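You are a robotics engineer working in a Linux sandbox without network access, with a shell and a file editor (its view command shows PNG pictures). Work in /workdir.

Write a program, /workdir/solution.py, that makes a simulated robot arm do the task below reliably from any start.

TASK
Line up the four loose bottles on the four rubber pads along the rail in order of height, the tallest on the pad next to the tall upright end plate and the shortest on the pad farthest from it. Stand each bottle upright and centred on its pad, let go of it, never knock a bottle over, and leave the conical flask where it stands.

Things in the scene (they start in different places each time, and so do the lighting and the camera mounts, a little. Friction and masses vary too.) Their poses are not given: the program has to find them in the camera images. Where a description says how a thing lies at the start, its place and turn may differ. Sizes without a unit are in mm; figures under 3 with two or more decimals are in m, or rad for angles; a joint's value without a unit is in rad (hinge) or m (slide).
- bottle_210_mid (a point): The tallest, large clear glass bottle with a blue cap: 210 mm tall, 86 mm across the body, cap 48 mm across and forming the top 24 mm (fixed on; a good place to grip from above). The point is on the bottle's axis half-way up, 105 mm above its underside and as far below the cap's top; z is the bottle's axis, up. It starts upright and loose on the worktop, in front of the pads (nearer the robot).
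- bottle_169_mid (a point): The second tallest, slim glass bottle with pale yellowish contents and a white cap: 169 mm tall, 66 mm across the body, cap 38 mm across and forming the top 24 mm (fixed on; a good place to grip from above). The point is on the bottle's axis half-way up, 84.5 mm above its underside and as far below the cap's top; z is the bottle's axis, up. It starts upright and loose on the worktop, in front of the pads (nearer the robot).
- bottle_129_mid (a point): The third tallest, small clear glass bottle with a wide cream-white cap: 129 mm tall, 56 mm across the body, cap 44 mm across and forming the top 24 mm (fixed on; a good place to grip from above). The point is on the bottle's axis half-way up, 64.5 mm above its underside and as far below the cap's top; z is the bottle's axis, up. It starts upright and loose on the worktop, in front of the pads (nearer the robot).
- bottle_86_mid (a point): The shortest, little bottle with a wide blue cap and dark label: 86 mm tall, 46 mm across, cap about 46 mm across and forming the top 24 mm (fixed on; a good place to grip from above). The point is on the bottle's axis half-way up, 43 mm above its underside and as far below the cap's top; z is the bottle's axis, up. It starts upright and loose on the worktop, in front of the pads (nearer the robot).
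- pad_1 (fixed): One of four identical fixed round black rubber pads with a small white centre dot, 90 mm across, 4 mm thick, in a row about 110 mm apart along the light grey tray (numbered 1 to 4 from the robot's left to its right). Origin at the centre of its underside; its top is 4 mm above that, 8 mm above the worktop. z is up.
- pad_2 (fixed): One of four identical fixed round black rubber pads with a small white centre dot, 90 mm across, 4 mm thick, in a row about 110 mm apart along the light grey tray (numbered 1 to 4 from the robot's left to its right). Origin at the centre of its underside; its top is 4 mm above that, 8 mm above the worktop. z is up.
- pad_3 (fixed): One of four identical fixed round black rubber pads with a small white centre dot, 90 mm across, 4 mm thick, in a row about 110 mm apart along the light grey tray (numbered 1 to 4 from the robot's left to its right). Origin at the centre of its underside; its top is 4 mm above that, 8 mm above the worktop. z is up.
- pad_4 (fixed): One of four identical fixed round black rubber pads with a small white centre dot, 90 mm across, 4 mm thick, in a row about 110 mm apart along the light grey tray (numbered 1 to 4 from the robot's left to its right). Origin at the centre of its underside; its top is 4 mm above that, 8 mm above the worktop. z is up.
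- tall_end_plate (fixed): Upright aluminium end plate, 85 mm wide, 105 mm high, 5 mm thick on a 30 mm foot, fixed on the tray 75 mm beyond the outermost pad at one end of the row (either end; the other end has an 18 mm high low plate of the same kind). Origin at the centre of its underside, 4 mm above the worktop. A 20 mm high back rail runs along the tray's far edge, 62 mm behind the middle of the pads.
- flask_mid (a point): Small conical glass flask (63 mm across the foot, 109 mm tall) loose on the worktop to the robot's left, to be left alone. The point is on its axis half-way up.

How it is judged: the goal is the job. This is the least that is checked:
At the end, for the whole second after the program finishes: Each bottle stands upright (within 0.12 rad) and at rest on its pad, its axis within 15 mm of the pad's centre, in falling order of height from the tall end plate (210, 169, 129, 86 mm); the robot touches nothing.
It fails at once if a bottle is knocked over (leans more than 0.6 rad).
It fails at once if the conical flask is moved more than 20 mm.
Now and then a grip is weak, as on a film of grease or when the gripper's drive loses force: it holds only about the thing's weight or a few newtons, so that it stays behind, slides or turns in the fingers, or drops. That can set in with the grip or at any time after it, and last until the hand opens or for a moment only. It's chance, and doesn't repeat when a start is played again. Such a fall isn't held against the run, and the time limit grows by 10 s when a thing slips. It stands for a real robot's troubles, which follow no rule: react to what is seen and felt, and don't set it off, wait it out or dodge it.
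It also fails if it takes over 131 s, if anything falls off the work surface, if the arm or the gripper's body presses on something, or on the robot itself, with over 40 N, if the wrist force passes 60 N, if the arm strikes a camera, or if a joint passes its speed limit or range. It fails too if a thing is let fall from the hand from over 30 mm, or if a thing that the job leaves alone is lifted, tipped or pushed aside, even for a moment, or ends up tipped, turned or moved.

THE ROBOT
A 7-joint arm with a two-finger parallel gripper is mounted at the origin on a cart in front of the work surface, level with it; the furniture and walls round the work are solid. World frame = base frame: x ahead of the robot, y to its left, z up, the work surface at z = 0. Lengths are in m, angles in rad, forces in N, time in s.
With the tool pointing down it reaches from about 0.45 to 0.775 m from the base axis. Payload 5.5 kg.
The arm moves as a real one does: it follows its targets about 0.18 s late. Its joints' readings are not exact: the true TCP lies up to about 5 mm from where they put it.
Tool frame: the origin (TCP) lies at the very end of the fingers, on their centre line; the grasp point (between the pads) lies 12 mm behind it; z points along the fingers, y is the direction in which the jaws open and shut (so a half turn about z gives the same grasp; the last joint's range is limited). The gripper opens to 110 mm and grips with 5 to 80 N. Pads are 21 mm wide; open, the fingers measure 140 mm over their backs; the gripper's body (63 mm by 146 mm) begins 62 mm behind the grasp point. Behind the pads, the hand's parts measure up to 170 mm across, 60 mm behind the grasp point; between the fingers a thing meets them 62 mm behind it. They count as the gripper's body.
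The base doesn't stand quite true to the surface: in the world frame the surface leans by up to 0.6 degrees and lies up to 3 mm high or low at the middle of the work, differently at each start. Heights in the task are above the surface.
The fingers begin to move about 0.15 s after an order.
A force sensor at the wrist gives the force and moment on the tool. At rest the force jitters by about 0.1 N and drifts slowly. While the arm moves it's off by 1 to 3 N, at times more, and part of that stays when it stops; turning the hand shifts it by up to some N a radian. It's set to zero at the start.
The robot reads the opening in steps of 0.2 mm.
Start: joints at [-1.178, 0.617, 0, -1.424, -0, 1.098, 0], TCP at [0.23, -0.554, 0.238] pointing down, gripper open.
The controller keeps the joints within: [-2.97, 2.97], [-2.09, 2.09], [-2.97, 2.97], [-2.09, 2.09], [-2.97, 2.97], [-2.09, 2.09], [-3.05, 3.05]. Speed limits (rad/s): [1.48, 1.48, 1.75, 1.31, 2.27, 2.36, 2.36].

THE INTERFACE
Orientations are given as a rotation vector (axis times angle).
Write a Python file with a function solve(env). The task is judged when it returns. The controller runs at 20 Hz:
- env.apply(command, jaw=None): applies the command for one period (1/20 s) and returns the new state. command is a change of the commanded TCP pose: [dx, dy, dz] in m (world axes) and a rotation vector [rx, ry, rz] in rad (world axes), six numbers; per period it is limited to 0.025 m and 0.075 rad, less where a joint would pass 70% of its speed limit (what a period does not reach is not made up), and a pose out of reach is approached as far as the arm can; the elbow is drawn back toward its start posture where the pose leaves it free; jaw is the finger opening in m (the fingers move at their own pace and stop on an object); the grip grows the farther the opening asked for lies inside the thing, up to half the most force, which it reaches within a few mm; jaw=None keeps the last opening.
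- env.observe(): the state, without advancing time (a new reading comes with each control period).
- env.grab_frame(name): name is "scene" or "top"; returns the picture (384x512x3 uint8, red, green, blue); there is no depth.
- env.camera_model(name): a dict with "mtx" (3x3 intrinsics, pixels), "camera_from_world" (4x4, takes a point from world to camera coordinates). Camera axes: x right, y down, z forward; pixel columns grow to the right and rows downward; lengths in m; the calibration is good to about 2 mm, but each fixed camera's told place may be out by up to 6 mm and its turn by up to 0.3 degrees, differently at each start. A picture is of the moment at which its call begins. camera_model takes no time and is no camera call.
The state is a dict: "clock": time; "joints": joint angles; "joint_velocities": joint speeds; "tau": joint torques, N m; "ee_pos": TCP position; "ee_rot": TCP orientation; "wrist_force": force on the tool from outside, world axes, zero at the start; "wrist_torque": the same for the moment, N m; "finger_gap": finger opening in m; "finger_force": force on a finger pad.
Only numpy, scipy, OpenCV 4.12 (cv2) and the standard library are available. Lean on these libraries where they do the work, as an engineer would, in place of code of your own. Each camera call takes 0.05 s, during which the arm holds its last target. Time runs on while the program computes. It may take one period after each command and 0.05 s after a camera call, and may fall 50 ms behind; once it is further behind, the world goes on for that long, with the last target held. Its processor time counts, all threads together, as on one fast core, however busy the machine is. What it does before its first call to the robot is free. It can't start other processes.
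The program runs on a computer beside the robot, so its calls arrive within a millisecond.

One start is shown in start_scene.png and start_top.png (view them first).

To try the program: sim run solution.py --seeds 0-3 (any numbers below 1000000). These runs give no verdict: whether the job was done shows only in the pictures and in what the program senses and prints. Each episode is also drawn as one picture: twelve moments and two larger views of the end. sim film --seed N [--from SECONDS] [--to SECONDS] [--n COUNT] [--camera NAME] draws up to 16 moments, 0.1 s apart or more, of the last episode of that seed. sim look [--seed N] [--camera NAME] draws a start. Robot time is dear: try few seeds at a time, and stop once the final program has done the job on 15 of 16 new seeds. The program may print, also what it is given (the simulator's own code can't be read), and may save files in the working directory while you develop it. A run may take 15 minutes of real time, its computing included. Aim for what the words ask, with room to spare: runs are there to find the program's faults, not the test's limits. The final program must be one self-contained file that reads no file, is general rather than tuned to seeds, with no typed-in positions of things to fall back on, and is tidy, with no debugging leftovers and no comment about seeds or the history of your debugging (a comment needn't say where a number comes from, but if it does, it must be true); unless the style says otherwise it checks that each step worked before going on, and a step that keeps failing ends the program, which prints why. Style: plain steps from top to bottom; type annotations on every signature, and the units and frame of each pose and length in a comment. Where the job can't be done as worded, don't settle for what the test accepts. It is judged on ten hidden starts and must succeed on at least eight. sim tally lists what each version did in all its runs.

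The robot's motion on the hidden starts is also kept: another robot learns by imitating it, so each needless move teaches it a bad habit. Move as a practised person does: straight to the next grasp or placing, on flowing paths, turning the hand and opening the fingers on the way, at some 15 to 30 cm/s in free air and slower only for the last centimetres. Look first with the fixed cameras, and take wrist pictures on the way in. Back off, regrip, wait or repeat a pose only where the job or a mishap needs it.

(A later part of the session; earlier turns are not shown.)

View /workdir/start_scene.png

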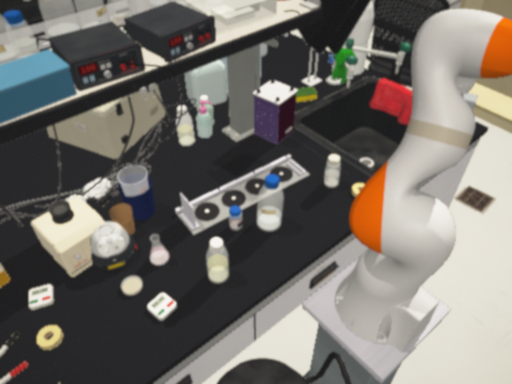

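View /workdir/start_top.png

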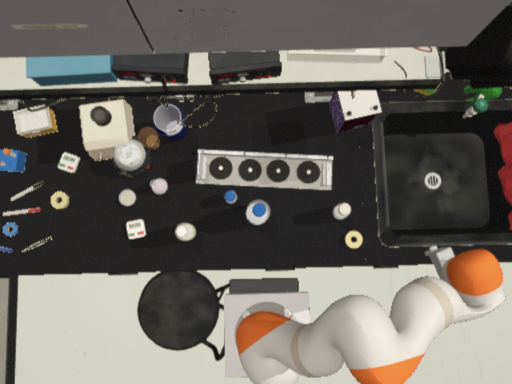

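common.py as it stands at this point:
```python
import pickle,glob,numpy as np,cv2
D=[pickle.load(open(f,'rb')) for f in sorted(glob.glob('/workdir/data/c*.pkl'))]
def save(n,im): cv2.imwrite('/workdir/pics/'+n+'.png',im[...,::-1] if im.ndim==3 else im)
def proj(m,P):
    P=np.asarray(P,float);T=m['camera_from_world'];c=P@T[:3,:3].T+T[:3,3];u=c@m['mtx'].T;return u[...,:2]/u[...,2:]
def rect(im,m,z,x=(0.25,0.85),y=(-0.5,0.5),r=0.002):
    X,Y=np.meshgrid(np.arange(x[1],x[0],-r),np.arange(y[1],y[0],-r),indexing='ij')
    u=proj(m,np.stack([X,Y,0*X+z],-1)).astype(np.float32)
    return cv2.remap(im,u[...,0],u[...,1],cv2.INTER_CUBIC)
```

```bash
cd /workdir; cat > ex.py <<'E'
import numpy as np, pickle, cv2
from scipy.spatial.transform import Rotation as R
def solve(env):
    log=[];pics=[]
    M={n:env.camera_model(n) for n in("scene","top")}
    im=env.grab_frame("top").astype(int)
    m=((im[...,2]-im[...,0])>70).astype(np.uint8); m[:170]=0;m[:,:150]=0;m[:,400:]=0
    n,l,st,c=cv2.connectedComponentsWithStats(m); u=c[1+np.argmax(st[1:,4])]
    T=np.linalg.inv(M['top']['camera_from_world']); d=T[:3,:3]@np.linalg.solve(M['top']['mtx'],[*u,1]); b=T[:3,3]+d*(0.205-T[2,3])/d[2]
    print(b)
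    s=env.observe(); cur=[np.array(s['ee_pos']),R.from_rotvec(s['ee_rot'])]
    def step(p,r,jaw=None):
        s=env.apply(np.r_[p-cur[0],(r*cur[1].inv()).as_rotvec()],jaw); cur[:]=p,r
        log.append(dict(s,cmd=p,cmdr=r.as_rotvec(),jaw=jaw))
    def go(p,yaw,T,jaw=None,hold=8):
        r1=R.from_euler('z',yaw)*R.from_euler('y',np.pi); p0,r0=cur; dr=(r1*r0.inv()).as_rotvec(); n=int(T*20)
        for i in range(1,n+1+hold):
            t=min(i/n,1); a=t*t*(3-2*t); step(p0+a*(np.array(p)-p0),R.from_rotvec(a*dr)*r0,jaw)
    def pic(): pics.append((env.observe(),env.grab_frame('scene'),env.grab_frame('top')))
    pic()
    go([0.45,-0.2,0.27],-1.0,2.5); pic()
    go([b[0],b[1],0.25],-1.57,2,0.08); pic()
    go([b[0],b[1],0.19],-1.57,1); pic()
    go([b[0],b[1],0.19],-1.57,1,0.03); pic()
    go([b[0],b[1],0.23],-1.57,0.6); pic()
    go([b[0],b[1]-0.13,0.23],-0.8,1.0); pic()
    go([b[0],b[1]-0.13,0.2],-0.8,0.5,hold=0)
    f0=log[-1]['wrist_force'][2]
    for i in range(50):
        step(cur[0]-[0,0,0.0005],cur[1])
        if log[-1]['wrist_force'][2]>f0+10: break
    go(cur[0],-0.8,0.2); go(cur[0],-0.8,0.6,0.08); pic()
    go(cur[0]+[0,0,0.07],-0.8,0.8);pic()
    go([0.5,-0.2,0.27],0,1.5);pic()
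    pickle.dump((log,pics,M),open('ex.pkl','wb'))
E
sim run ex.py --seeds 0; python3 -c "
from common import *
log,pics,M=pickle.load(open('ex.pkl','rb'))
np.set_printoptions(precision=4,suppress=True,linewidth=200)
for s in log[::1]: print('%.2f'%s['clock'],s['cmd'],(s['ee_pos']-s['cmd'])*1000//.1/10,s['wrist_force'].round(2),s['wrist_torque'].round(2),'%.4f %.1f'%(s['finger_gap'],s['finger_force']),s['jaw'])
a=[cv2.resize(p[1][40:290,140:400],None,fx=2.4,fy=2.4,interpolation=cv2.INTER_CUBIC) for p in pics[1:]]
save('m',np.vstack([np.hstack(a[i:i+3]) for i in (0,3,6)]))
a=[cv2.resize(p[2][90:340,140:400],None,fx=2,fy=2,interpolation=cv2.INTER_CUBIC) for p in pics[1:]]
save('m2',np.vstack([np.hstack(a[i:i+3]) for i in (0,3,6)]))
" > ex.txt; sed -n '1,400p' ex.txt | awk 'NR<100&&NR%4==0||NR>=100' | cut -c1-150
```

View /workdir/pics/m.png

View /workdir/pics/m2.png

```text
seed 0: ran (19.25 s)
  peaks (forces smoothed over 0.04 s; joint_speed as a share of its limit): {'wrist_N': 46.39, 'joint_speed': 0.63}
  printed:
    [0.45250837 0.12449644 0.205     ]
seed 0 drawn, picture: /workdir/pics/film_17_0.png
1 run
0.35 [ 0.2337 -0.5479  0.2381] [-3.4 -5.5 -0.6] [-0.35 -0.22  0.17] [-0.04  0.02 -0.  ] 0.1105 0.0 None
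0.55 [ 0.2448 -0.53    0.2397] [ -9.  -14.5  -1.4] [-0.6  -0.6  -0.56] [-0.04  0.03  0.  ] 0.1105 0.0 None
0.75 [ 0.2616 -0.5029  0.2422] [-13.8 -22.5  -2.1] [-1.17 -0.94  0.33] [-0.04  0.02 -0.  ] 0.1105 0.0 None
0.95 [ 0.2829 -0.4687  0.2454] [-17.4 -28.6  -2.6] [-0.72 -0.94 -0.4 ] [-0.02  0.02 -0.01] 0.1105 0.0 None
1.15 [ 0.3072 -0.4296  0.2489] [-19.9 -32.9  -3. ] [-0.01 -0.26 -0.11] [-0.02  0.02  0.  ] 0.1105 0.0 None
1.35 [ 0.3332 -0.3878  0.2528] [-21.3 -35.4  -3.2] [-0.6   0.32 -0.92] [-0.02  0.02  0.  ] 0.1105 0.0 None
1.55 [ 0.3596 -0.3454  0.2567] [-21.6 -36.   -3.3] [-0.33  0.42  0.  ] [ 0.    0.01 -0.  ] 0.1105 0.0 None
1.75 [ 0.3849 -0.3047  0.2604] [-20.9 -34.8  -3.2] [-0.2   0.63 -0.37] [ 0.01  0.01 -0.01] 0.1105 0.0 None
1.95 [ 0.4078 -0.2678  0.2638] [-19.  -31.7  -2.9] [ 0.65  0.31 -0.38] [0.01 0.01 0.  ] 0.1105 0.0 None
2.15 [ 0.4271 -0.2369  0.2666] [-16.1 -26.8  -2.5] [-0.45  0.78 -0.37] [ 0.02  0.01 -0.  ] 0.1105 0.0 None
2.35 [ 0.4412 -0.2141  0.2687] [-12.  -19.9  -1.8] [ 0.07  0.45 -0.24] [ 0.02 -0.01  0.  ] 0.1105 0.0 None
2.55 [ 0.449  -0.2017  0.2698] [ -6.8 -11.2  -1.1] [ 0.02  0.61 -0.11] [ 0.04 -0.01  0.  ] 0.1105 0.0 None
2.75 [ 0.45 -0.2   0.27] [-1.4 -2.3 -0.2] [-0.03  0.75 -0.24] [ 0.02  0.   -0.  ] 0.1105 0.0 None
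2.95 [ 0.45 -0.2   0.27] [-0.2 -0.3 -0.1] [-0.22  0.11  0.02] [-0.01  0.01 -0.  ] 0.1105 0.0 None
3.25 [ 0.45   -0.1976  0.2699] [-0.1 -2.3  0.1] [-0.14 -0.33  0.01] [-0.02  0.01 -0.  ] 0.1105 0.0 0.08
3.45 [ 0.4502 -0.1803  0.2688] [ -0.1 -14.    0.8] [-0.5  -0.89  0.38] [-0.06  0.02  0.  ] 0.0829 0.0 0.08
3.65 [ 0.4504 -0.1493  0.2669] [ -0.1 -25.3   1.5] [-0.6  -0.76 -0.27] [-0.05  0.02 -0.  ] 0.0801 0.0 0.08
3.85 [ 0.4507 -0.1086  0.2644] [  0.1 -33.7   2. ] [ 0.32 -0.74  0.16] [-0.05  0.02  0.  ] 0.0801 0.0 0.08
4.05 [ 0.4511 -0.062   0.2615] [  0.2 -38.9   2.4] [ 0.12 -0.4   0.1 ] [-0.03 -0.   -0.  ] 0.0801 0.0 0.08
4.25 [ 0.4514 -0.0135  0.2585] [  0.3 -40.8   2.5] [ 0.18 -0.72  0.45] [-0. -0. -0.] 0.0801 0.0 0.08
4.45 [0.4518 0.0331 0.2556] [  0.3 -39.4   2.4] [ 0.53  0.5  -0.59] [-0.01 -0.    0.01] 0.0801 0.0 0.08
4.65 [0.4521 0.0738 0.2531] [  0.3 -34.8   2.1] [ 0.74  0.23 -0.31] [ 0.01 -0.    0.  ] 0.0801 0.0 0.08
4.85 [0.4524 0.1048 0.2512] [  0.2 -26.8   1.6] [ 0.51 -0.12 -0.43] [ 0.01 -0.01  0.  ] 0.0801 0.0 0.08
5.05 [0.4525 0.1221 0.2501] [  0.1 -15.5   0.9] [ 0.41  0.41 -0.22] [ 0.03 -0.01  0.  ] 0.0801 0.0 0.08
5.25 [0.4525 0.1245 0.25  ] [ 0.  -3.3  0.2] [ 0.4  -0.03 -0.01] [ 0.02 -0.01  0.01] 0.0801 0.0 0.08
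5.30 [0.4525 0.1245 0.25  ] [ 0.  -1.9  0.1] [ 0.72  0.29 -0.24] [ 0.02 -0.01  0.  ] 0.0801 0.0 0.08
5.35 [0.4525 0.1245 0.25  ] [ 0.  -1.1  0. ] [0.56 0.32 0.14] [-0.   -0.01 -0.  ] 0.0801 0.0 0.08
5.40 [0.4525 0.1245 0.25  ] [ 0.  -0.7  0. ] [ 0.37  0.18 -0.24] [-0.02 -0.01 -0.  ] 0.0801 0.0 0.08
5.45 [0.4525 0.1245 0.25  ] [ 0.  -0.4  0. ] [ 0.43 -0.13  0.06] [-0.02 -0.01  0.  ] 0.0801 0.0 0.08
5.50 [0.4525 0.1245 0.25  ] [ 0.  -0.3  0. ] [ 0.36 -0.23 -0.17] [-0.02 -0.01  0.  ] 0.0801 0.0 0.08
5.55 [0.4525 0.1245 0.25  ] [ 0.  -0.2  0. ] [ 0.53 -0.28  0.14] [-0.02 -0.01  0.  ] 0.0801 0.0 0.08
5.70 [0.4525 0.1245 0.2496] [ 0.  -0.1  0.4] [ 0.36 -0.17 -0.01] [-0.02 -0.01 -0.01] 0.0801 0.0 None
5.75 [0.4525 0.1245 0.2483] [ 0.  -0.1  1.6] [ 0.5  -0.31  0.11] [-0.02 -0.01 -0.  ] 0.0801 0.0 None
5.80 [0.4525 0.1245 0.2464] [0.  0.  3.3] [ 0.49 -0.18  0.31] [-0.02 -0.01  0.  ] 0.0801 0.0 None
5.85 [0.4525 0.1245 0.2438] [ 0.  -0.1  5.2] [ 0.54 -0.2   0.42] [-0.01 -0.   -0.  ] 0.0801 0.0 None
5.90 [0.4525 0.1245 0.2406] [0.  0.  7.1] [ 0.47 -0.53  0.85] [-0.03 -0.01 -0.  ] 0.0801 0.0 None
5.95 [0.4525 0.1245 0.237 ] [0.  0.  8.9] [ 0.88 -0.23  0.73] [-0.02 -0.01  0.  ] 0.0801 0.0 None
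6.00 [0.4525 0.1245 0.2331] [ 0.   0.  10.5] [0.88 0.16 0.83] [-0.02 -0.01  0.  ] 0.0801 0.0 None
6.05 [0.4525 0.1245 0.2289] [ 0.   0.  11.9] [ 0.42 -0.12  0.58] [-0.02 -0.    0.  ] 0.0801 0.0 None
6.10 [0.4525 0.1245 0.2245] [ 0.1  0.  13. ] [0.61 0.23 0.63] [-0.01 -0.   -0.  ] 0.0801 0.0 None
6.15 [0.4525 0.1245 0.22  ] [ 0.  -0.1 13.8] [ 0.36 -0.03  0.61] [-0.01 -0.01 -0.  ] 0.0801 0.0 None
6.20 [0.4525 0.1245 0.2155] [ 0.   0.  14.4] [ 0.5  -0.2   0.54] [-0.02 -0.01 -0.  ] 0.0801 0.0 None
6.25 [0.4525 0.1245 0.2111] [ 0.   0.  14.6] [ 0.1  -0.22  0.33] [-0.02 -0.01 -0.  ] 0.0801 0.0 None
6.30 [0.4525 0.1245 0.2069] [ 0.   0.  14.5] [ 0.03 -0.48  0.21] [-0.02 -0.    0.  ] 0.0801 0.0 None
6.35 [0.4525 0.1245 0.203 ] [ 0.   0.  14.2] [ 0.33 -0.2   0.42] [-0.02 -0.01  0.  ] 0.0801 0.0 None
6.40 [0.4525 0.1245 0.1994] [ 0.   0.  13.5] [ 0.33 -0.17 -0.28] [-0.02 -0.    0.  ] 0.0801 0.0 None
6.45 [0.4525 0.1245 0.1962] [ 0.   0.  12.5] [ 0.4   0.07 -0.21] [-0.02 -0.01 -0.  ] 0.0801 0.0 None
6.50 [0.4525 0.1245 0.1936] [ 0.   0.  11.2] [ 0.05 -0.2  -0.33] [-0.03 -0.    0.  ] 0.0801 0.0 None
6.55 [0.4525 0.1245 0.1917] [0.  0.  9.6] [-0.02 -0.47 -0.44] [-0.02 -0.   -0.01] 0.0801 0.0 None
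6.60 [0.4525 0.1245 0.1904] [0.  0.  7.7] [ 0.34 -0.35 -0.49] [-0.03 -0.01 -0.  ] 0.0801 0.0 None
6.65 [0.4525 0.1245 0.19  ] [0.  0.  5.5] [ 0.71 -0.18 -0.59] [-0.02 -0.01  0.  ] 0.0801 0.0 None
6.70 [0.4525 0.1245 0.19  ] [-0.1  0.   3.5] [ 0.9  -0.05 -0.38] [-0.02 -0.01 -0.01] 0.0801 0.0 None
6.75 [0.4525 0.1245 0.19  ] [-0.1  0.   2.1] [ 0.51 -0.07 -0.28] [-0.02 -0.    0.  ] 0.0801 0.0 None
6.80 [0.4525 0.1245 0.19  ] [-0.1 -0.1  1.2] [ 0.26 -0.1  -0.27] [-0.02  0.01 -0.  ] 0.0801 0.0 None
6.85 [0.4525 0.1245 0.19  ] [-0.1 -0.1  0.7] [ 0.6  -0.12 -0.04] [-0.02 -0.01 -0.01] 0.0801 0.0 None
6.90 [0.4525 0.1245 0.19  ] [ 0.  -0.1  0.4] [ 0.23 -0.13  0.24] [-0.01 -0.01  0.  ] 0.0801 0.0 None
6.95 [0.4525 0.1245 0.19  ] [ 0.  -0.1  0.2] [0.31 0.03 0.21] [-0.02  0.    0.  ] 0.0801 0.0 None
7.00 [0.4525 0.1245 0.19  ] [ 0.  -0.1  0.1] [0.34 0.14 0.04] [-0.02 -0.01 -0.  ] 0.0801 0.0 None
7.05 [0.4525 0.1245 0.19  ] [0. 0. 0.] [ 0.4  -0.14  0.14] [-0.02 -0.    0.  ] 0.0801 0.0 None
7.20 [0.4525 0.1245 0.19  ] [ 0.  -0.1  0. ] [0.37 0.07 0.02] [-0.02 -0.    0.  ] 0.0801 0.0 0.03
7.25 [0.4525 0.1245 0.19  ] [ 0.  -0.1  0. ] [ 0.3  -0.04  0.01] [-0.02 -0.   -0.  ] 0.0801 0.0 0.03
7.30 [0.4525 0.1245 0.19  ] [0. 0. 0.] [0.39 0.03 0.08] [-0.02 -0.01  0.  ] 0.0801 0.0 0.03
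7.35 [0.4525 0.1245 0.19  ] [ 0.   0.  -0.1] [0.46 0.15 0.12] [-0.02  0.    0.  ] 0.0710 0.0 0.03
7.40 [0.4525 0.1245 0.19  ] [-0.1 -0.1 -0.1] [-6.58 -1.73  1.98] [-0.21  0.78  0.02] 0.0540 0.8 0.03
7.45 [0.4525 0.1245 0.19  ] [ 0.  -0.1 -0.1] [ 0.93 -0.31 -2.63] [-0.08 -0.22 -0.02] 0.0464 39.0 0.03
7.50 [0.4525 0.1245 0.19  ] [ 0.  -0.1 -0.1] [ 0.84 -0.68 -1.84] [-0.1  -0.25 -0.02] 0.0464 39.0 0.03
7.55 [0.4525 0.1245 0.19  ] [ 0.  -0.1 -0.1] [ 0.78 -0.51 -1.84] [-0.1  -0.25 -0.02] 0.0464 39.0 0.03
7.60 [0.4525 0.1245 0.19  ] [ 0.  -0.1 -0.1] [ 0.78 -0.56 -1.92] [-0.11 -0.25 -0.02] 0.0464 39.0 0.03
7.65 [0.4525 0.1245 0.19  ] [ 0.  -0.1 -0.1] [ 0.83 -0.58 -1.85] [-0.1  -0.25 -0.02] 0.0464 39.0 0.03
7.70 [0.4525 0.1245 0.19  ] [ 0.  -0.1 -0.1] [ 0.8  -0.57 -1.9 ] [-0.11 -0.25 -0.02] 0.0464 39.0 0.03
7.75 [0.4525 0.1245 0.19  ] [ 0.  -0.1 -0.1] [ 0.79 -0.52 -2.06] [-0.1  -0.25 -0.03] 0.0464 39.0 0.03
7.80 [0.4525 0.1245 0.19  ] [ 0.  -0.1 -0.1] [ 0.92 -0.46 -1.91] [-0.1  -0.25 -0.02] 0.0464 39.0 0.03
7.85 [0.4525 0.1245 0.19  ] [ 0.  -0.1 -0.1] [ 0.8  -0.55 -2.07] [-0.11 -0.25 -0.02] 0.0464 39.0 0.03
7.90 [0.4525 0.1245 0.19  ] [ 0.  -0.1 -0.1] [ 0.78 -0.45 -2.05] [-0.1  -0.25 -0.02] 0.0464 39.0 0.03
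7.95 [0.4525 0.1245 0.19  ] [ 0.  -0.1 -0.1] [ 0.89 -0.47 -1.95] [-0.11 -0.25 -0.02] 0.0464 39.0 0.03
8.00 [0.4525 0.1245 0.19  ] [ 0.  -0.1 -0.1] [ 0.85 -0.44 -1.96] [-0.11 -0.25 -0.02] 0.0464 39.0 0.03
8.05 [0.4525 0.1245 0.19  ] [ 0.  -0.1 -0.1] [ 0.89 -0.38 -2.06] [-0.11 -0.25 -0.03] 0.0464 39.0 0.03
8.10 [0.4525 0.1245 0.19  ] [ 0.  -0.1 -0.1] [ 0.96 -0.35 -1.92] [-0.1  -0.25 -0.02] 0.0464 39.0 0.03
8.15 [0.4525 0.1245 0.19  ] [ 0.  -0.1 -0.1] [ 0.87 -0.38 -1.95] [-0.1  -0.26 -0.01] 0.0464 39.0 0.03
8.20 [0.4525 0.1245 0.19  ] [ 0.  -0.1 -0.1] [ 0.92 -0.55 -2.  ] [-0.1  -0.25 -0.02] 0.0464 39.0 0.03
8.25 [0.4525 0.1245 0.19  ] [ 0.  -0.1 -0.1] [ 0.86 -0.57 -1.87] [-0.11 -0.26 -0.02] 0.0464 39.0 0.03
8.30 [0.4525 0.1245 0.19  ] [ 0.  -0.1 -0.1] [ 0.98 -0.48 -2.15] [-0.1  -0.25 -0.03] 0.0464 39.0 0.03
8.35 [0.4525 0.1245 0.19  ] [ 0.  -0.1 -0.1] [ 0.79 -0.56 -1.88] [-0.11 -0.25 -0.02] 0.0464 39.0 0.03
8.40 [0.4525 0.1245 0.19  ] [ 0.  -0.1 -0.1] [ 0.87 -0.61 -2.05] [-0.1  -0.26 -0.02] 0.0464 39.0 0.03
8.45 [0.4525 0.1245 0.19  ] [ 0.  -0.1 -0.1] [ 0.91 -0.41 -1.92] [-0.1  -0.25 -0.02] 0.0464 39.0 0.03
8.50 [0.4525 0.1245 0.19  ] [ 0.  -0.1 -0.1] [ 0.97 -0.44 -2.07] [-0.1  -0.25 -0.01] 0.0464 39.0 0.03
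8.55 [0.4525 0.1245 0.19  ] [ 0.  -0.1 -0.1] [ 0.77 -0.49 -2.11] [-0.11 -0.25 -0.02] 0.0464 39.0 0.03
8.70 [0.4525 0.1245 0.1908] [ 0.  -0.1 -0.9] [ 0.97 -0.48 -2.26] [-0.1  -0.26 -0.02] 0.0464 39.0 None
8.75 [0.4525 0.1245 0.193 ] [-0.1 -0.1 -3. ] [ 1.01 -0.16 -5.51] [-0.03 -0.14 -0.  ] 0.0464 38.9 None
8.80 [0.4525 0.1245 0.1963] [-0.2 -0.1 -5.8] [ 0.53  0.01 -7.  ] [0.01 0.01 0.  ] 0.0464 38.9 None
8.85 [0.4525 0.1245 0.2004] [-0.3 -0.1 -8.8] [ 0.27  0.07 -7.34] [-0.  0.  0.] 0.0464 38.9 None
8.90 [0.4525 0.1245 0.205 ] [ -0.3  -0.1 -11.5] [ 0.4  -0.36 -7.32] [-0.02  0.01  0.  ] 0.0464 38.9 None
8.95 [0.4525 0.1245 0.21  ] [ -0.3  -0.1 -13.6] [-0.26 -0.45 -7.14] [-0.01  0.02  0.  ] 0.0464 38.9 None
9.00 [0.4525 0.1245 0.215 ] [ -0.2  -0.1 -15. ] [ 0.33 -0.42 -6.48] [0.01 0.01 0.  ] 0.0464 38.9 None
9.05 [0.4525 0.1245 0.2196] [ -0.2  -0.1 -15.6] [ 0.07 -0.48 -6.5 ] [-0.    0.01  0.  ] 0.0464 38.9 None
9.10 [0.4525 0.1245 0.2238] [ -0.2  -0.1 -15.3] [ 0.22 -0.17 -6.35] [-0.01  0.01 -0.01] 0.0464 38.9 None
9.15 [0.4525 0.1245 0.227 ] [ -0.1  -0.1 -14.1] [ 0.74 -0.06 -5.81] [ 0.    0.   -0.01] 0.0464 38.9 None
9.20 [0.4525 0.1245 0.2292] [ -0.1  -0.1 -12. ] [ 0.55 -0.46 -5.78] [-0.    0.    0.01] 0.0464 38.9 None
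9.25 [0.4525 0.1245 0.23  ] [-0.1 -0.1 -8.9] [ 0.47 -0.13 -5.09] [-0.    0.   -0.01] 0.0464 38.9 None
9.30 [0.4525 0.1245 0.23  ] [-0.1 -0.1 -5.8] [ 0.49 -0.27 -5.24] [-0.  0. -0.] 0.0464 38.9 None
9.35 [0.4525 0.1245 0.23  ] [-0.1 -0.1 -3.6] [ 0.8  -0.09 -5.3 ] [-0. -0. -0.] 0.0464 38.9 None
9.40 [0.4525 0.1245 0.23  ] [-0.1 -0.1 -2.2] [ 0.33 -0.15 -5.39] [-0.  0. -0.] 0.0464 38.9 None
9.45 [0.4525 0.1245 0.23  ] [-0.1 -0.1 -1.4] [ 0.42 -0.08 -5.75] [-0.01  0.01 -0.  ] 0.0464 38.9 None
9.50 [0.4525 0.1245 0.23  ] [-0.1 -0.1 -0.9] [ 0.36 -0.14 -6.1 ] [-0.01 -0.   -0.  ] 0.0464 38.9 None
9.55 [0.4525 0.1245 0.23  ] [-0.2 -0.1 -0.6] [ 0.52 -0.15 -6.13] [ 0.  0. -0.] 0.0464 38.9 None
9.60 [0.4525 0.1245 0.23  ] [-0.2 -0.1 -0.4] [ 0.55 -0.22 -5.99] [-0.    0.01 -0.  ] 0.0464 38.9 None
9.65 [0.4525 0.1245 0.23  ] [-0.2 -0.1 -0.4] [ 0.45 -0.33 -6.07] [-0.01 -0.    0.  ] 0.0464 38.9 None
9.80 [0.4525 0.1236 0.23  ] [-0.2  0.9 -0.3] [ 0.48 -0.05 -6.31] [-0.    0.01 -0.  ] 0.0464 38.9 None
9.85 [0.4525 0.1209 0.23  ] [-0.2  3.4 -0.2] [ 0.62  0.16 -6.07] [ 0.02 -0.    0.  ] 0.0464 38.9 None
9.90 [0.4525 0.1166 0.23  ] [-0.2  7.1 -0.2] [ 0.19  1.2  -6.24] [0.12 0.01 0.  ] 0.0464 38.8 None
9.95 [0.4525 0.111  0.23  ] [-0.2 11.3 -0.2] [ 0.32  1.51 -6.21] [ 0.17  0.01 -0.01] 0.0464 38.8 None
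10.00 [0.4525 0.1042 0.23  ] [-0.2 15.5 -0.2] [ 0.38  1.95 -6.4 ] [ 0.17  0.01 -0.01] 0.0464 38.8 None
10.05 [0.4525 0.0964 0.23  ] [-0.2 19.4 -0.2] [ 0.32  2.12 -6.26] [ 0.17  0.02 -0.01] 0.0464 38.8 None
10.10 [0.4525 0.0879 0.23  ] [-0.2 22.9 -0.3] [ 0.68  1.41 -6.07] [ 0.15  0.03 -0.01] 0.0464 38.8 None
10.15 [0.4525 0.0787 0.23  ] [-0.1 25.9 -0.2] [ 0.4   2.04 -6.52] [ 0.14  0.01 -0.01] 0.0464 38.8 None
10.20 [0.4525 0.0692 0.23  ] [ 0.  28.2 -0.2] [-0.02  1.63 -6.5 ] [ 0.12  0.02 -0.  ] 0.0464 38.8 None
10.25 [0.4525 0.0595 0.23  ] [ 0.  30.  -0.2] [-0.8  1.2 -6. ] [0.09 0.01 0.  ] 0.0464 38.8 None
10.30 [0.4525 0.0498 0.23  ] [ 0.1 31.2 -0.2] [ 0.25  0.35 -5.69] [ 0.07  0.02 -0.01] 0.0464 38.9 None
10.35 [0.4525 0.0403 0.23  ] [ 0.1 31.6 -0.2] [ 0.1  -0.27 -6.52] [ 0.04  0.02 -0.  ] 0.0464 38.9 None
10.40 [0.4525 0.0311 0.23  ] [ 0.2 31.5 -0.2] [-0.36  0.67 -5.72] [ 0.03  0.02 -0.01] 0.0464 38.9 None
10.45 [0.4525 0.0226 0.23  ] [ 0.2 30.7 -0.2] [-0.24  0.67 -6.42] [ 0.    0.02 -0.01] 0.0464 38.9 None
10.50 [0.4525 0.0148 0.23  ] [ 0.2 29.2 -0.2] [-0.   -0.51 -5.37] [-0.03  0.04 -0.  ] 0.0464 38.9 None
10.55 [0.4525 0.008  0.23  ] [ 0.2 27.1 -0.2] [ 0.18 -0.5  -5.65] [-0.05  0.04  0.  ] 0.0464 38.9 None
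10.60 [0.4525 0.0024 0.23  ] [ 0.2 24.3 -0.2] [ 0.13 -1.   -5.92] [-0.08  0.04  0.  ] 0.0464 38.9 None
10.65 [ 0.4525 -0.0019  0.23  ] [ 0.1 20.9 -0.2] [ 0.04 -1.29 -5.53] [-0.11  0.04  0.  ] 0.0464 38.9 None
10.70 [ 0.4525 -0.0046  0.23  ] [ 0.1 16.8 -0.2] [ 0.29 -1.48 -5.26] [-0.13  0.04  0.01] 0.0464 38.9 None
10.75 [ 0.4525 -0.0055  0.23  ] [ 0.  12.  -0.2] [-0.65 -1.93 -5.51] [-0.15  0.05  0.  ] 0.0464 38.9 None
10.80 [ 0.4525 -0.0055  0.23  ] [-0.1  7.6 -0.2] [-0.98 -2.08 -5.92] [-0.18  0.04  0.  ] 0.0464 38.9 None
10.85 [ 0.4525 -0.0055  0.23  ] [-0.1  4.5 -0.2] [-0.76 -1.51 -6.35] [-0.14  0.04  0.  ] 0.0464 38.9 None
10.90 [ 0.4525 -0.0055  0.23  ] [-0.1  2.6 -0.2] [-0.24 -0.77 -6.11] [-0.08  0.04  0.  ] 0.0464 38.9 None
10.95 [ 0.4525 -0.0055  0.23  ] [-0.2  1.5 -0.2] [-0.35 -0.44 -6.22] [-0.03  0.06  0.  ] 0.0464 38.9 None
11.00 [ 0.4525 -0.0055  0.23  ] [-0.2  0.8 -0.2] [-0.35 -0.09 -6.44] [-0.02  0.05 -0.01] 0.0464 38.9 None
11.05 [ 0.4525 -0.0055  0.23  ] [-0.2  0.5 -0.2] [-0.34  0.08 -6.14] [-0.    0.04 -0.  ] 0.0464 38.9 None
11.10 [ 0.4525 -0.0055  0.23  ] [-0.2  0.3 -0.2] [-0.59 -0.19 -6.16] [-0.    0.05 -0.  ] 0.0464 38.9 None
11.15 [ 0.4525 -0.0055  0.23  ] [-0.2  0.1 -0.2] [-0.7   0.12 -6.39] [ 0.01  0.06 -0.01] 0.0464 38.9 None
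11.30 [ 0.4525 -0.0055  0.2292] [-0.2  0.   0.6] [-0.71  0.12 -6.08] [ 0.01  0.06 -0.  ] 0.0464 38.9 None
11.35 [ 0.4525 -0.0055  0.2269] [-0.2  0.   2.8] [-0.81  0.17 -5.77] [ 0.01  0.06 -0.01] 0.0464 38.9 None
11.40 [ 0.4525 -0.0055  0.2235] [-0.2  0.   5.6] [-0.7   0.07 -5.24] [ 0.01  0.05 -0.01] 0.0464 38.9 None
11.45 [ 0.4525 -0.0055  0.2194] [-0.1  0.   8.5] [-0.65  0.03 -5.31] [ 0.02  0.04 -0.  ] 0.0464 38.9 None
11.50 [ 0.4525 -0.0055  0.215 ] [-0.1 -0.1 10.9] [-0.65  0.08 -5.63] [ 0.01  0.05 -0.01] 0.0464 38.9 None
11.55 [ 0.4525 -0.0055  0.2106] [-0.1 -0.1 12.5] [-0.57  0.22 -5.3 ] [ 0.01  0.05 -0.01] 0.0464 38.9 None
11.60 [ 0.4525 -0.0055  0.2065] [-0.1 -0.1 13.1] [-0.86  0.1  -5.32] [ 0.02  0.06 -0.  ] 0.0464 38.9 None
11.65 [ 0.4525 -0.0055  0.2031] [-0.1  0.  12.6] [-0.4   0.07 -5.48] [ 0.01  0.05 -0.  ] 0.0464 38.9 None
11.70 [ 0.4525 -0.0055  0.2008] [-0.2  0.  11. ] [-0.66 -0.2  -6.12] [ 0.01  0.04 -0.01] 0.0464 38.9 None
11.75 [ 0.4525 -0.0055  0.2   ] [-0.1  0.   8.3] [-0.31 -0.43 -6.44] [ 0.01  0.03 -0.01] 0.0464 38.9 None
11.80 [ 0.4525 -0.0055  0.1995] [-0.2  0.   5.8] [-0.55  0.16 -6.82] [ 0.01  0.04 -0.01] 0.0464 38.9 None
11.85 [ 0.4525 -0.0055  0.199 ] [-0.2  0.   4.1] [-0.78 -0.15 -6.57] [ 0.01  0.06 -0.01] 0.0464 38.9 None
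11.90 [ 0.4525 -0.0055  0.1985] [-0.3  0.   3. ] [-0.27 -0.02 -6.57] [ 0.01  0.05 -0.01] 0.0464 38.9 None
11.95 [ 0.4525 -0.0055  0.198 ] [-0.2  0.   2.4] [-0.11 -0.03 -6.46] [ 0.01  0.04 -0.  ] 0.0464 38.9 None
12.00 [ 0.4525 -0.0055  0.1975] [-0.2  0.   2. ] [-0.45 -0.04 -6.27] [0.01 0.04 0.  ] 0.0464 38.9 None
12.05 [ 0.4525 -0.0055  0.197 ] [-0.2  0.   1.8] [-0.66  0.13 -6.3 ] [ 0.01  0.05 -0.01] 0.0464 38.9 None
12.10 [ 0.4525 -0.0055  0.1965] [-0.2  0.   1.7] [-0.58  0.03 -6.17] [ 0.01  0.06 -0.  ] 0.0464 38.9 None
12.15 [ 0.4525 -0.0055  0.196 ] [-0.2  0.   1.6] [-0.31  0.06 -6.11] [0.01 0.05 0.  ] 0.0464 38.9 None
12.20 [ 0.4525 -0.0055  0.1955] [-0.2  0.   1.5] [-0.45  0.06 -5.92] [0.01 0.05 0.  ] 0.0464 38.9 None
12.25 [ 0.4525 -0.0055  0.195 ] [-0.2  0.   1.5] [-0.54  0.36 -5.97] [ 0.02  0.05 -0.  ] 0.0464 38.9 None
12.30 [ 0.4525 -0.0055  0.1945] [-0.2  0.   1.5] [-0.74  0.32 -6.18] [ 0.02  0.05 -0.  ] 0.0464 38.9 None
12.35 [ 0.4525 -0.0055  0.194 ] [-0.2  0.   1.5] [-0.51  0.31 -5.99] [ 0.02  0.06 -0.  ] 0.0464 38.9 None
12.40 [ 0.4525 -0.0055  0.1935] [-0.2  0.   1.5] [-0.87  0.28 -5.94] [ 0.01  0.06 -0.01] 0.0464 38.9 None
12.45 [ 0.4525 -0.0055  0.193 ] [-0.2 -0.1  1.5] [-0.83  0.17 -5.74] [0.01 0.05 0.  ] 0.0464 38.9 None
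12.50 [ 0.4525 -0.0055  0.1925] [-0.2  0.   1.5] [-0.4   0.29 -5.92] [0.02 0.04 0.  ] 0.0464 38.9 None
12.55 [ 0.4525 -0.0055  0.192 ] [-0.2  0.   1.5] [-0.49  0.27 -5.81] [ 0.01  0.04 -0.  ] 0.0464 38.9 None
12.60 [ 0.4525 -0.0055  0.1915] [-0.2 -0.1  1.5] [-0.31  0.3  -5.76] [ 0.01  0.05 -0.  ] 0.0464 38.9 None
12.65 [ 0.4525 -0.0055  0.191 ] [-0.2  0.   1.5] [-0.46  0.23 -5.86] [0.02 0.05 0.  ] 0.0464 38.9 None
12.70 [ 0.4525 -0.0055  0.1905] [-0.2  0.   1.5] [-0.49  0.07 -6.01] [ 0.01  0.04 -0.01] 0.0464 38.9 None
12.75 [ 0.4525 -0.0055  0.19  ] [-0.2 -0.1  1.5] [-0.75  0.12 -5.72] [ 0.02  0.05 -0.01] 0.0464 38.9 None
12.80 [ 0.4525 -0.0055  0.1895] [-0.2  0.   1.5] [-0.51  0.37 -5.87] [ 0.01  0.04 -0.01] 0.0464 38.9 None
12.85 [ 0.4525 -0.0055  0.189 ] [-0.2 -0.1  1.5] [-0.6   0.17 -5.89] [ 0.01  0.05 -0.  ] 0.0464 38.9 None
12.90 [ 0.4525 -0.0055  0.1885] [-0.2 -0.1  1.5] [-0.5   0.2  -5.94] [ 0.    0.05 -0.01] 0.0464 38.9 None
12.95 [ 0.4525 -0.0055  0.188 ] [-0.2 -0.1  1.5] [-1.35 -1.73  4.37] [-0.38  0.18 -0.  ] 0.0464 39.1 None
13.00 [ 0.4525 -0.0055  0.188 ] [ 0.1 -0.2  1.3] [-2.19 -4.82 20.14] [-1.08  0.52  0.01] 0.0464 39.4 None
13.05 [ 0.4525 -0.0055  0.188 ] [ 0.3 -0.3  1.2] [-3.19 -6.78 30.79] [-1.57  0.8   0.01] 0.0464 39.6 None
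13.10 [ 0.4525 -0.0055  0.188 ] [ 0.5 -0.4  1.1] [-3.78 -7.71 36.84] [-1.86  1.    0.01] 0.0464 39.7 None
13.15 [ 0.4525 -0.0055  0.188 ] [ 0.6 -0.5  1. ] [-4.09 -8.5  40.58] [-2.02  1.11  0.02] 0.0464 39.8 None
13.20 [ 0.4525 -0.0055  0.188 ] [ 0.6 -0.5  1. ] [-4.45 -8.74 42.79] [-2.12  1.18  0.02] 0.0464 39.9 None
13.25 [ 0.4525 -0.0055  0.188 ] [ 0.7 -0.6  1. ] [-4.61 -9.03 43.83] [-2.17  1.21  0.02] 0.0464 39.9 None
13.30 [ 0.4525 -0.0055  0.188 ] [ 0.7 -0.6  1. ] [-4.73 -9.28 44.29] [-2.2   1.24  0.02] 0.0464 39.9 None
13.35 [ 0.4525 -0.0055  0.188 ] [ 0.7 -0.6  1. ] [-4.77 -9.26 44.93] [-2.22  1.25  0.02] 0.0464 39.9 None
13.40 [ 0.4525 -0.0055  0.188 ] [ 0.7 -0.6  1. ] [-4.88 -9.28 45.1 ] [-2.23  1.26  0.02] 0.0464 39.9 None
13.45 [ 0.4525 -0.0055  0.188 ] [ 0.7 -0.6  1. ] [-4.94 -9.26 45.28] [-2.24  1.27  0.03] 0.0464 39.9 None
13.50 [ 0.4525 -0.0055  0.188 ] [ 0.7 -0.6  1. ] [-4.84 -9.32 45.28] [-2.24  1.26  0.02] 0.0464 39.9 None
13.55 [ 0.4525 -0.0055  0.188 ] [ 0.7 -0.6  1. ] [-4.88 -9.33 45.32] [-2.24  1.27  0.03] 0.0464 39.9 None
13.60 [ 0.4525 -0.0055  0.188 ] [ 0.7 -0.6  1. ] [-4.98 -9.36 45.39] [-2.25  1.27  0.03] 0.0464 39.9 0.08
13.65 [ 0.4525 -0.0055  0.188 ] [ 0.7 -0.6  1. ] [-4.9  -9.18 45.37] [-2.25  1.27  0.03] 0.0464 39.9 0.08
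13.70 [ 0.4525 -0.0055  0.188 ] [ 0.7 -0.6  1. ] [-4.81 -9.3  45.32] [-2.25  1.27  0.02] 0.0464 39.9 0.08
13.75 [ 0.4525 -0.0055  0.188 ] [ 0.3 -0.2  0.4] [-1.38  0.68 -0.89] [ 0.02  0.08 -0.  ] 0.0556 0.0 0.08
13.80 [ 0.4525 -0.0055  0.188 ] [ 0.  -0.1  0.1] [-0.72  0.04  0.02] [-0.01  0.03 -0.01] 0.0701 0.0 0.08
13.85 [ 0.4525 -0.0055  0.188 ] [ 0.  -0.1  0. ] [-0.53  0.16  0.09] [-0.01  0.03 -0.01] 0.0766 0.0 0.08
13.90 [ 0.4525 -0.0055  0.188 ] [ 0.  -0.1  0. ] [-0.56  0.14  0.2 ] [-0.01  0.03 -0.  ] 0.0788 0.0 0.08
13.95 [ 0.4525 -0.0055  0.188 ] [0. 0. 0.] [-0.61  0.21  0.14] [-0.01  0.03 -0.  ] 0.0796 0.0 0.08
14.00 [ 0.4525 -0.0055  0.188 ] [0. 0. 0.] [-0.44  0.2   0.12] [-0.01  0.02 -0.  ] 0.0799 0.0 0.08
14.05 [ 0.4525 -0.0055  0.188 ] [ 0.  -0.1 -0.1] [-0.65  0.21  0.08] [-0.01  0.03  0.  ] 0.0799 0.0 0.08
14.10 [ 0.4525 -0.0055  0.188 ] [ 0.  -0.1  0. ] [-0.6   0.21  0.28] [-0.01  0.03 -0.01] 0.0801 0.0 0.08
14.15 [ 0.4525 -0.0055  0.188 ] [ 0.  -0.1 -0.1] [-0.55  0.25  0.1 ] [-0.01  0.03 -0.  ] 0.0801 0.0 0.08
14.20 [ 0.4525 -0.0055  0.188 ] [ 0.  -0.1  0. ] [-0.45  0.21  0.13] [-0.01  0.02 -0.  ] 0.0801 0.0 0.08
14.25 [ 0.4525 -0.0055  0.188 ] [ 0.  -0.1  0. ] [-0.57  0.18  0.25] [-0.01  0.03 -0.  ] 0.0801 0.0 0.08
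14.30 [ 0.4525 -0.0055  0.188 ] [0. 0. 0.] [-0.45  0.22  0.13] [-0.01  0.03 -0.  ] 0.0801 0.0 0.08
14.35 [ 0.4525 -0.0055  0.188 ] [0. 0. 0.] [-0.53  0.1   0.21] [-0.01  0.03 -0.  ] 0.0801 0.0 0.08
14.40 [ 0.4525 -0.0055  0.188 ] [ 0.  -0.1 -0.1] [-0.45  0.14  0.07] [-0.01  0.03 -0.01] 0.0801 0.0 0.08
14.45 [ 0.4525 -0.0055  0.188 ] [ 0.  -0.1 -0.1] [-0.61  0.11  0.16] [-0.    0.03 -0.  ] 0.0801 0.0 0.08
14.50 [ 0.4525 -0.0055  0.188 ] [ 0.   0.  -0.1] [-0.56  0.24  0.17] [-0.01  0.03 -0.  ] 0.0801 0.0 0.08
14.55 [ 0.4525 -0.0055  0.188 ] [ 0.  -0.1  0. ] [-0.59  0.18  0.18] [-0.01  0.03 -0.  ] 0.0801 0.0 0.08
14.70 [ 0.4525 -0.0055  0.1888] [ 0.  -0.1 -0.8] [-0.46  0.06  0.14] [-0.01  0.03 -0.01] 0.0801 0.0 None
14.75 [ 0.4525 -0.0055  0.191 ] [-0.1 -0.1 -3. ] [-0.55  0.06 -0.24] [-0.    0.03  0.  ] 0.0801 0.0 None
14.80 [ 0.4525 -0.0055  0.1945] [-0.1 -0.1 -5.9] [-0.55  0.03 -0.56] [-0.01  0.03  0.  ] 0.0801 0.0 None
14.85 [ 0.4525 -0.0055  0.1989] [-0.1  0.  -9.2] [-0.69  0.02 -0.97] [-0.01  0.02 -0.01] 0.0801 0.0 None
14.90 [ 0.4525 -0.0055  0.2042] [ -0.1  -0.1 -12.4] [-0.83 -0.13 -1.11] [-0.01  0.03 -0.01] 0.0801 0.0 None
14.95 [ 0.4525 -0.0055  0.2101] [ -0.1  -0.1 -15.2] [-0.8  -0.03 -1.07] [-0.01  0.02  0.01] 0.0801 0.0 None
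15.00 [ 0.4525 -0.0055  0.2165] [ -0.1  -0.1 -17.6] [-0.82 -0.11 -1.15] [-0.01  0.03 -0.01] 0.0801 0.0 None
15.05 [ 0.4525 -0.0055  0.223 ] [  0.   -0.1 -19.4] [-0.82 -0.3  -0.25] [-0.02  0.03 -0.  ] 0.0801 0.0 None
15.10 [ 0.4525 -0.0055  0.2295] [  0.   -0.1 -20.5] [-0.71  0.62 -0.24] [-0.01  0.03 -0.  ] 0.0801 0.0 None
15.15 [ 0.4525 -0.0055  0.2359] [  0.1  -0.1 -21. ] [-1.08  0.44 -0.51] [-0.02  0.03 -0.  ] 0.0801 0.0 None
15.20 [ 0.4525 -0.0055  0.2418] [  0.1  -0.1 -20.9] [-0.48 -0.15 -0.23] [-0.02  0.03 -0.  ] 0.0801 0.0 None
15.25 [ 0.4525 -0.0055  0.2471] [  0.1  -0.1 -20. ] [-0.43  0.37 -0.1 ] [-0.01  0.03 -0.  ] 0.0801 0.0 None
15.30 [ 0.4525 -0.0055  0.2515] [  0.1  -0.1 -18.5] [-0.8  -0.01 -0.  ] [-0.01  0.02  0.  ] 0.0801 0.0 None
15.35 [ 0.4525 -0.0055  0.255 ] [  0.2  -0.1 -16.2] [-0.4  -0.27  0.  ] [-0.01  0.02 -0.  ] 0.0801 0.0 None
15.40 [ 0.4525 -0.0055  0.2572] [  0.2  -0.1 -13.3] [-0.54 -0.03  0.84] [-0.01  0.03  0.  ] 0.0801 0.0 None
15.45 [ 0.4525 -0.0055  0.258 ] [ 0.2 -0.1 -9.7] [-0.31  0.45  1.1 ] [-0.01  0.03 -0.  ] 0.0801 0.0 None
15.50 [ 0.4525 -0.0055  0.258 ] [ 0.1 -0.1 -6.2] [-0.47 -0.14  1.13] [-0.01  0.02 -0.  ] 0.0801 0.0 None
15.55 [ 0.4525 -0.0055  0.258 ] [ 0.1 -0.1 -3.8] [-0.63 -0.34  0.5 ] [-0.01  0.03  0.  ] 0.0801 0.0 None
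15.60 [ 0.4525 -0.0055  0.258 ] [ 0.1 -0.1 -2.2] [-0.35 -0.23  0.62] [-0.01  0.02  0.  ] 0.0801 0.0 None
15.65 [ 0.4525 -0.0055  0.258 ] [ 0.  -0.1 -1.3] [-0.16 -0.16  0.12] [-0.01  0.02 -0.  ] 0.0801 0.0 None
15.70 [ 0.4525 -0.0055  0.258 ] [ 0.   0.  -0.8] [-0.42  0.2   0.2 ] [-0.01  0.02 -0.  ] 0.0801 0.0 None
15.75 [ 0.4525 -0.0055  0.258 ] [ 0.  -0.1 -0.5] [-0.23  0.08 -0.06] [-0.01  0.02 -0.  ] 0.0801 0.0 None
15.80 [ 0.4525 -0.0055  0.258 ] [ 0.   0.  -0.3] [-0.45  0.25 -0.08] [-0.01  0.02 -0.  ] 0.0801 0.0 None
15.85 [ 0.4525 -0.0055  0.258 ] [ 0.   0.  -0.2] [-0.49  0.25 -0.03] [-0.    0.03 -0.  ] 0.0801 0.0 None
16.00 [ 0.4527 -0.0061  0.258 ] [-0.2  0.6 -0.1] [-0.43  0.28 -0.14] [-0.    0.03  0.  ] 0.0801 0.0 None
16.05 [ 0.4531 -0.008   0.2582] [-0.6  2.3 -0.2] [-0.66  0.38 -0.17] [ 0.    0.03 -0.01] 0.0801 0.0 None
16.10 [ 0.4538 -0.0109  0.2583] [-1.2  4.9 -0.4] [-0.44  0.85 -0.07] [ 0.04  0.03 -0.  ] 0.0801 0.0 None
16.15 [ 0.4548 -0.015   0.2586] [-2.   7.9 -0.5] [-0.61  0.94 -0.37] [ 0.04  0.04 -0.01] 0.0801 0.0 None
16.20 [ 0.456  -0.0199  0.2589] [-2.7 11.1 -0.7] [-0.83  0.74 -0.4 ] [ 0.04  0.05 -0.01] 0.0801 0.0 None
16.25 [ 0.4574 -0.0257  0.2592] [-3.5 14.2 -0.9] [-0.67  0.66 -0.01] [ 0.05  0.05 -0.01] 0.0801 0.0 None
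16.30 [ 0.4591 -0.0323  0.2597] [-4.2 17.1 -1.1] [-0.71  0.57 -0.23] [ 0.05  0.05 -0.01] 0.0801 0.0 None
16.35 [ 0.4608 -0.0396  0.2601] [-4.8 19.9 -1.3] [-0.85  0.59 -0.07] [ 0.04  0.05 -0.01] 0.0801 0.0 None
16.40 [ 0.4628 -0.0475  0.2606] [-5.4 22.4 -1.4] [-1.6   0.43  0.25] [ 0.04  0.04 -0.01] 0.0801 0.0 None
16.45 [ 0.4648 -0.0559  0.2611] [-5.9 24.7 -1.6] [-1.56  0.42  0.03] [ 0.03  0.04 -0.  ] 0.0801 0.0 None
16.50 [ 0.467  -0.0648  0.2617] [-6.3 26.7 -1.7] [-0.83  0.79  0.16] [ 0.02  0.04 -0.  ] 0.0801 0.0 None
16.55 [ 0.4692 -0.074   0.2622] [-6.7 28.4 -1.8] [-1.35  0.79 -0.17] [ 0.03  0.05 -0.  ] 0.0801 0.0 None
16.60 [ 0.4715 -0.0834  0.2628] [-7.  29.8 -1.9] [-1.28  0.29 -0.01] [ 0.03  0.05 -0.01] 0.0801 0.0 None
16.65 [ 0.4739 -0.093   0.2634] [-7.2 30.9 -1.9] [-0.93  0.28  0.21] [ 0.02  0.04 -0.  ] 0.0801 0.0 None
16.70 [ 0.4763 -0.1028  0.264 ] [-7.4 31.8 -2. ] [-1.47  0.9  -0.12] [ 0.01  0.06 -0.01] 0.0801 0.0 None
16.75 [ 0.4786 -0.1125  0.2646] [-7.5 32.3 -2. ] [-1.28  0.35  0.21] [ 0.01  0.04 -0.01] 0.0801 0.0 None
16.80 [ 0.481  -0.1221  0.2652] [-7.5 32.6 -2. ] [-0.74  0.45  0.15] [-0.    0.05 -0.01] 0.0801 0.0 None
16.85 [ 0.4833 -0.1315  0.2658] [-7.5 32.5 -2. ] [-0.82 -0.25  0.3 ] [-0.01  0.05 -0.  ] 0.0801 0.0 None
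16.90 [ 0.4855 -0.1407  0.2663] [-7.4 32.2 -2. ] [-0.25  0.06 -0.01] [-0.02  0.04 -0.  ] 0.0801 0.0 None
16.95 [ 0.4877 -0.1496  0.2669] [-7.2 31.5 -1.9] [-1.1  -0.76 -0.11] [-0.03  0.05 -0.01] 0.0801 0.0 None
17.00 [ 0.4897 -0.158   0.2674] [-7.  30.6 -1.9] [-1.29 -0.5   0.04] [-0.03  0.05 -0.  ] 0.0801 0.0 None
17.05 [ 0.4917 -0.1659  0.2679] [-6.7 29.3 -1.8] [-0.78 -0.99  0.42] [-0.03  0.04 -0.01] 0.0801 0.0 None
17.10 [ 0.4934 -0.1732  0.2683] [-6.4 27.8 -1.7] [-0.66 -0.49  0.53] [-0.04  0.04 -0.01] 0.0801 0.0 None
17.15 [ 0.4951 -0.1798  0.2688] [-5.9 25.9 -1.6] [-1.47 -0.19  0.59] [-0.05  0.05 -0.01] 0.0801 0.0 None
17.20 [ 0.4965 -0.1856  0.2691] [-5.5 23.8 -1.5] [-0.95 -1.29 -0.17] [-0.05  0.05 -0.01] 0.0801 0.0 None
17.25 [ 0.4977 -0.1905  0.2694] [-4.9 21.4 -1.3] [-1.42 -1.02  0.38] [-0.06  0.04 -0.  ] 0.0801 0.0 None
17.30 [ 0.4987 -0.1946  0.2697] [-4.3 18.6 -1.1] [-1.97 -0.79  0.15] [-0.06  0.05 -0.01] 0.0801 0.0 None
17.35 [ 0.4994 -0.1975  0.2698] [-3.6 15.6 -1. ] [-1.27 -1.22 -0.32] [-0.08  0.04  0.  ] 0.0801 0.0 None
17.40 [ 0.4998 -0.1994  0.27  ] [-2.9 12.3 -0.8] [-1.64 -1.22 -0.16] [-0.08  0.05 -0.  ] 0.0801 0.0 None
17.45 [ 0.5  -0.2   0.27] [-2.1  8.7 -0.6] [-1.49 -1.48 -0.37] [-0.09  0.05 -0.  ] 0.0801 0.0 None
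17.50 [ 0.5  -0.2   0.27] [-1.3  5.5 -0.4] [-1.28 -1.28 -0.07] [-0.08  0.04 -0.  ] 0.0801 0.0 None
17.55 [ 0.5  -0.2   0.27] [-0.8  3.2 -0.3] [-1.28 -0.89 -0.42] [-0.08  0.05 -0.01] 0.0801 0.0 None
17.60 [ 0.5  -0.2   0.27] [-0.5  1.8 -0.2] [-1.46 -0.77 -0.46] [-0.05  0.05 -0.  ] 0.0801 0.0 None
17.65 [ 0.5  -0.2   0.27] [-0.3  1.1 -0.1] [-1.47 -0.65 -0.32] [-0.04  0.06 -0.01] 0.0801 0.0 None
17.70 [ 0.5  -0.2   0.27] [-0.2  0.6 -0.1] [-1.69 -0.54 -0.05] [-0.04  0.06 -0.01] 0.0801 0.0 None
17.75 [ 0.5  -0.2   0.27] [-0.1  0.4 -0.1] [-1.62 -0.33 -0.06] [-0.01  0.06 -0.02] 0.0801 0.0 None
17.80 [ 0.5  -0.2   0.27] [-0.1  0.2 -0.1] [-1.58 -0.22  0.07] [-0.02  0.06 -0.02] 0.0801 0.0 None
17.85 [ 0.5  -0.2   0.27] [-0.1  0.1 -0.1] [-1.61 -0.18 -0.23] [-0.02  0.06 -0.02] 0.0801 0.0 None
```

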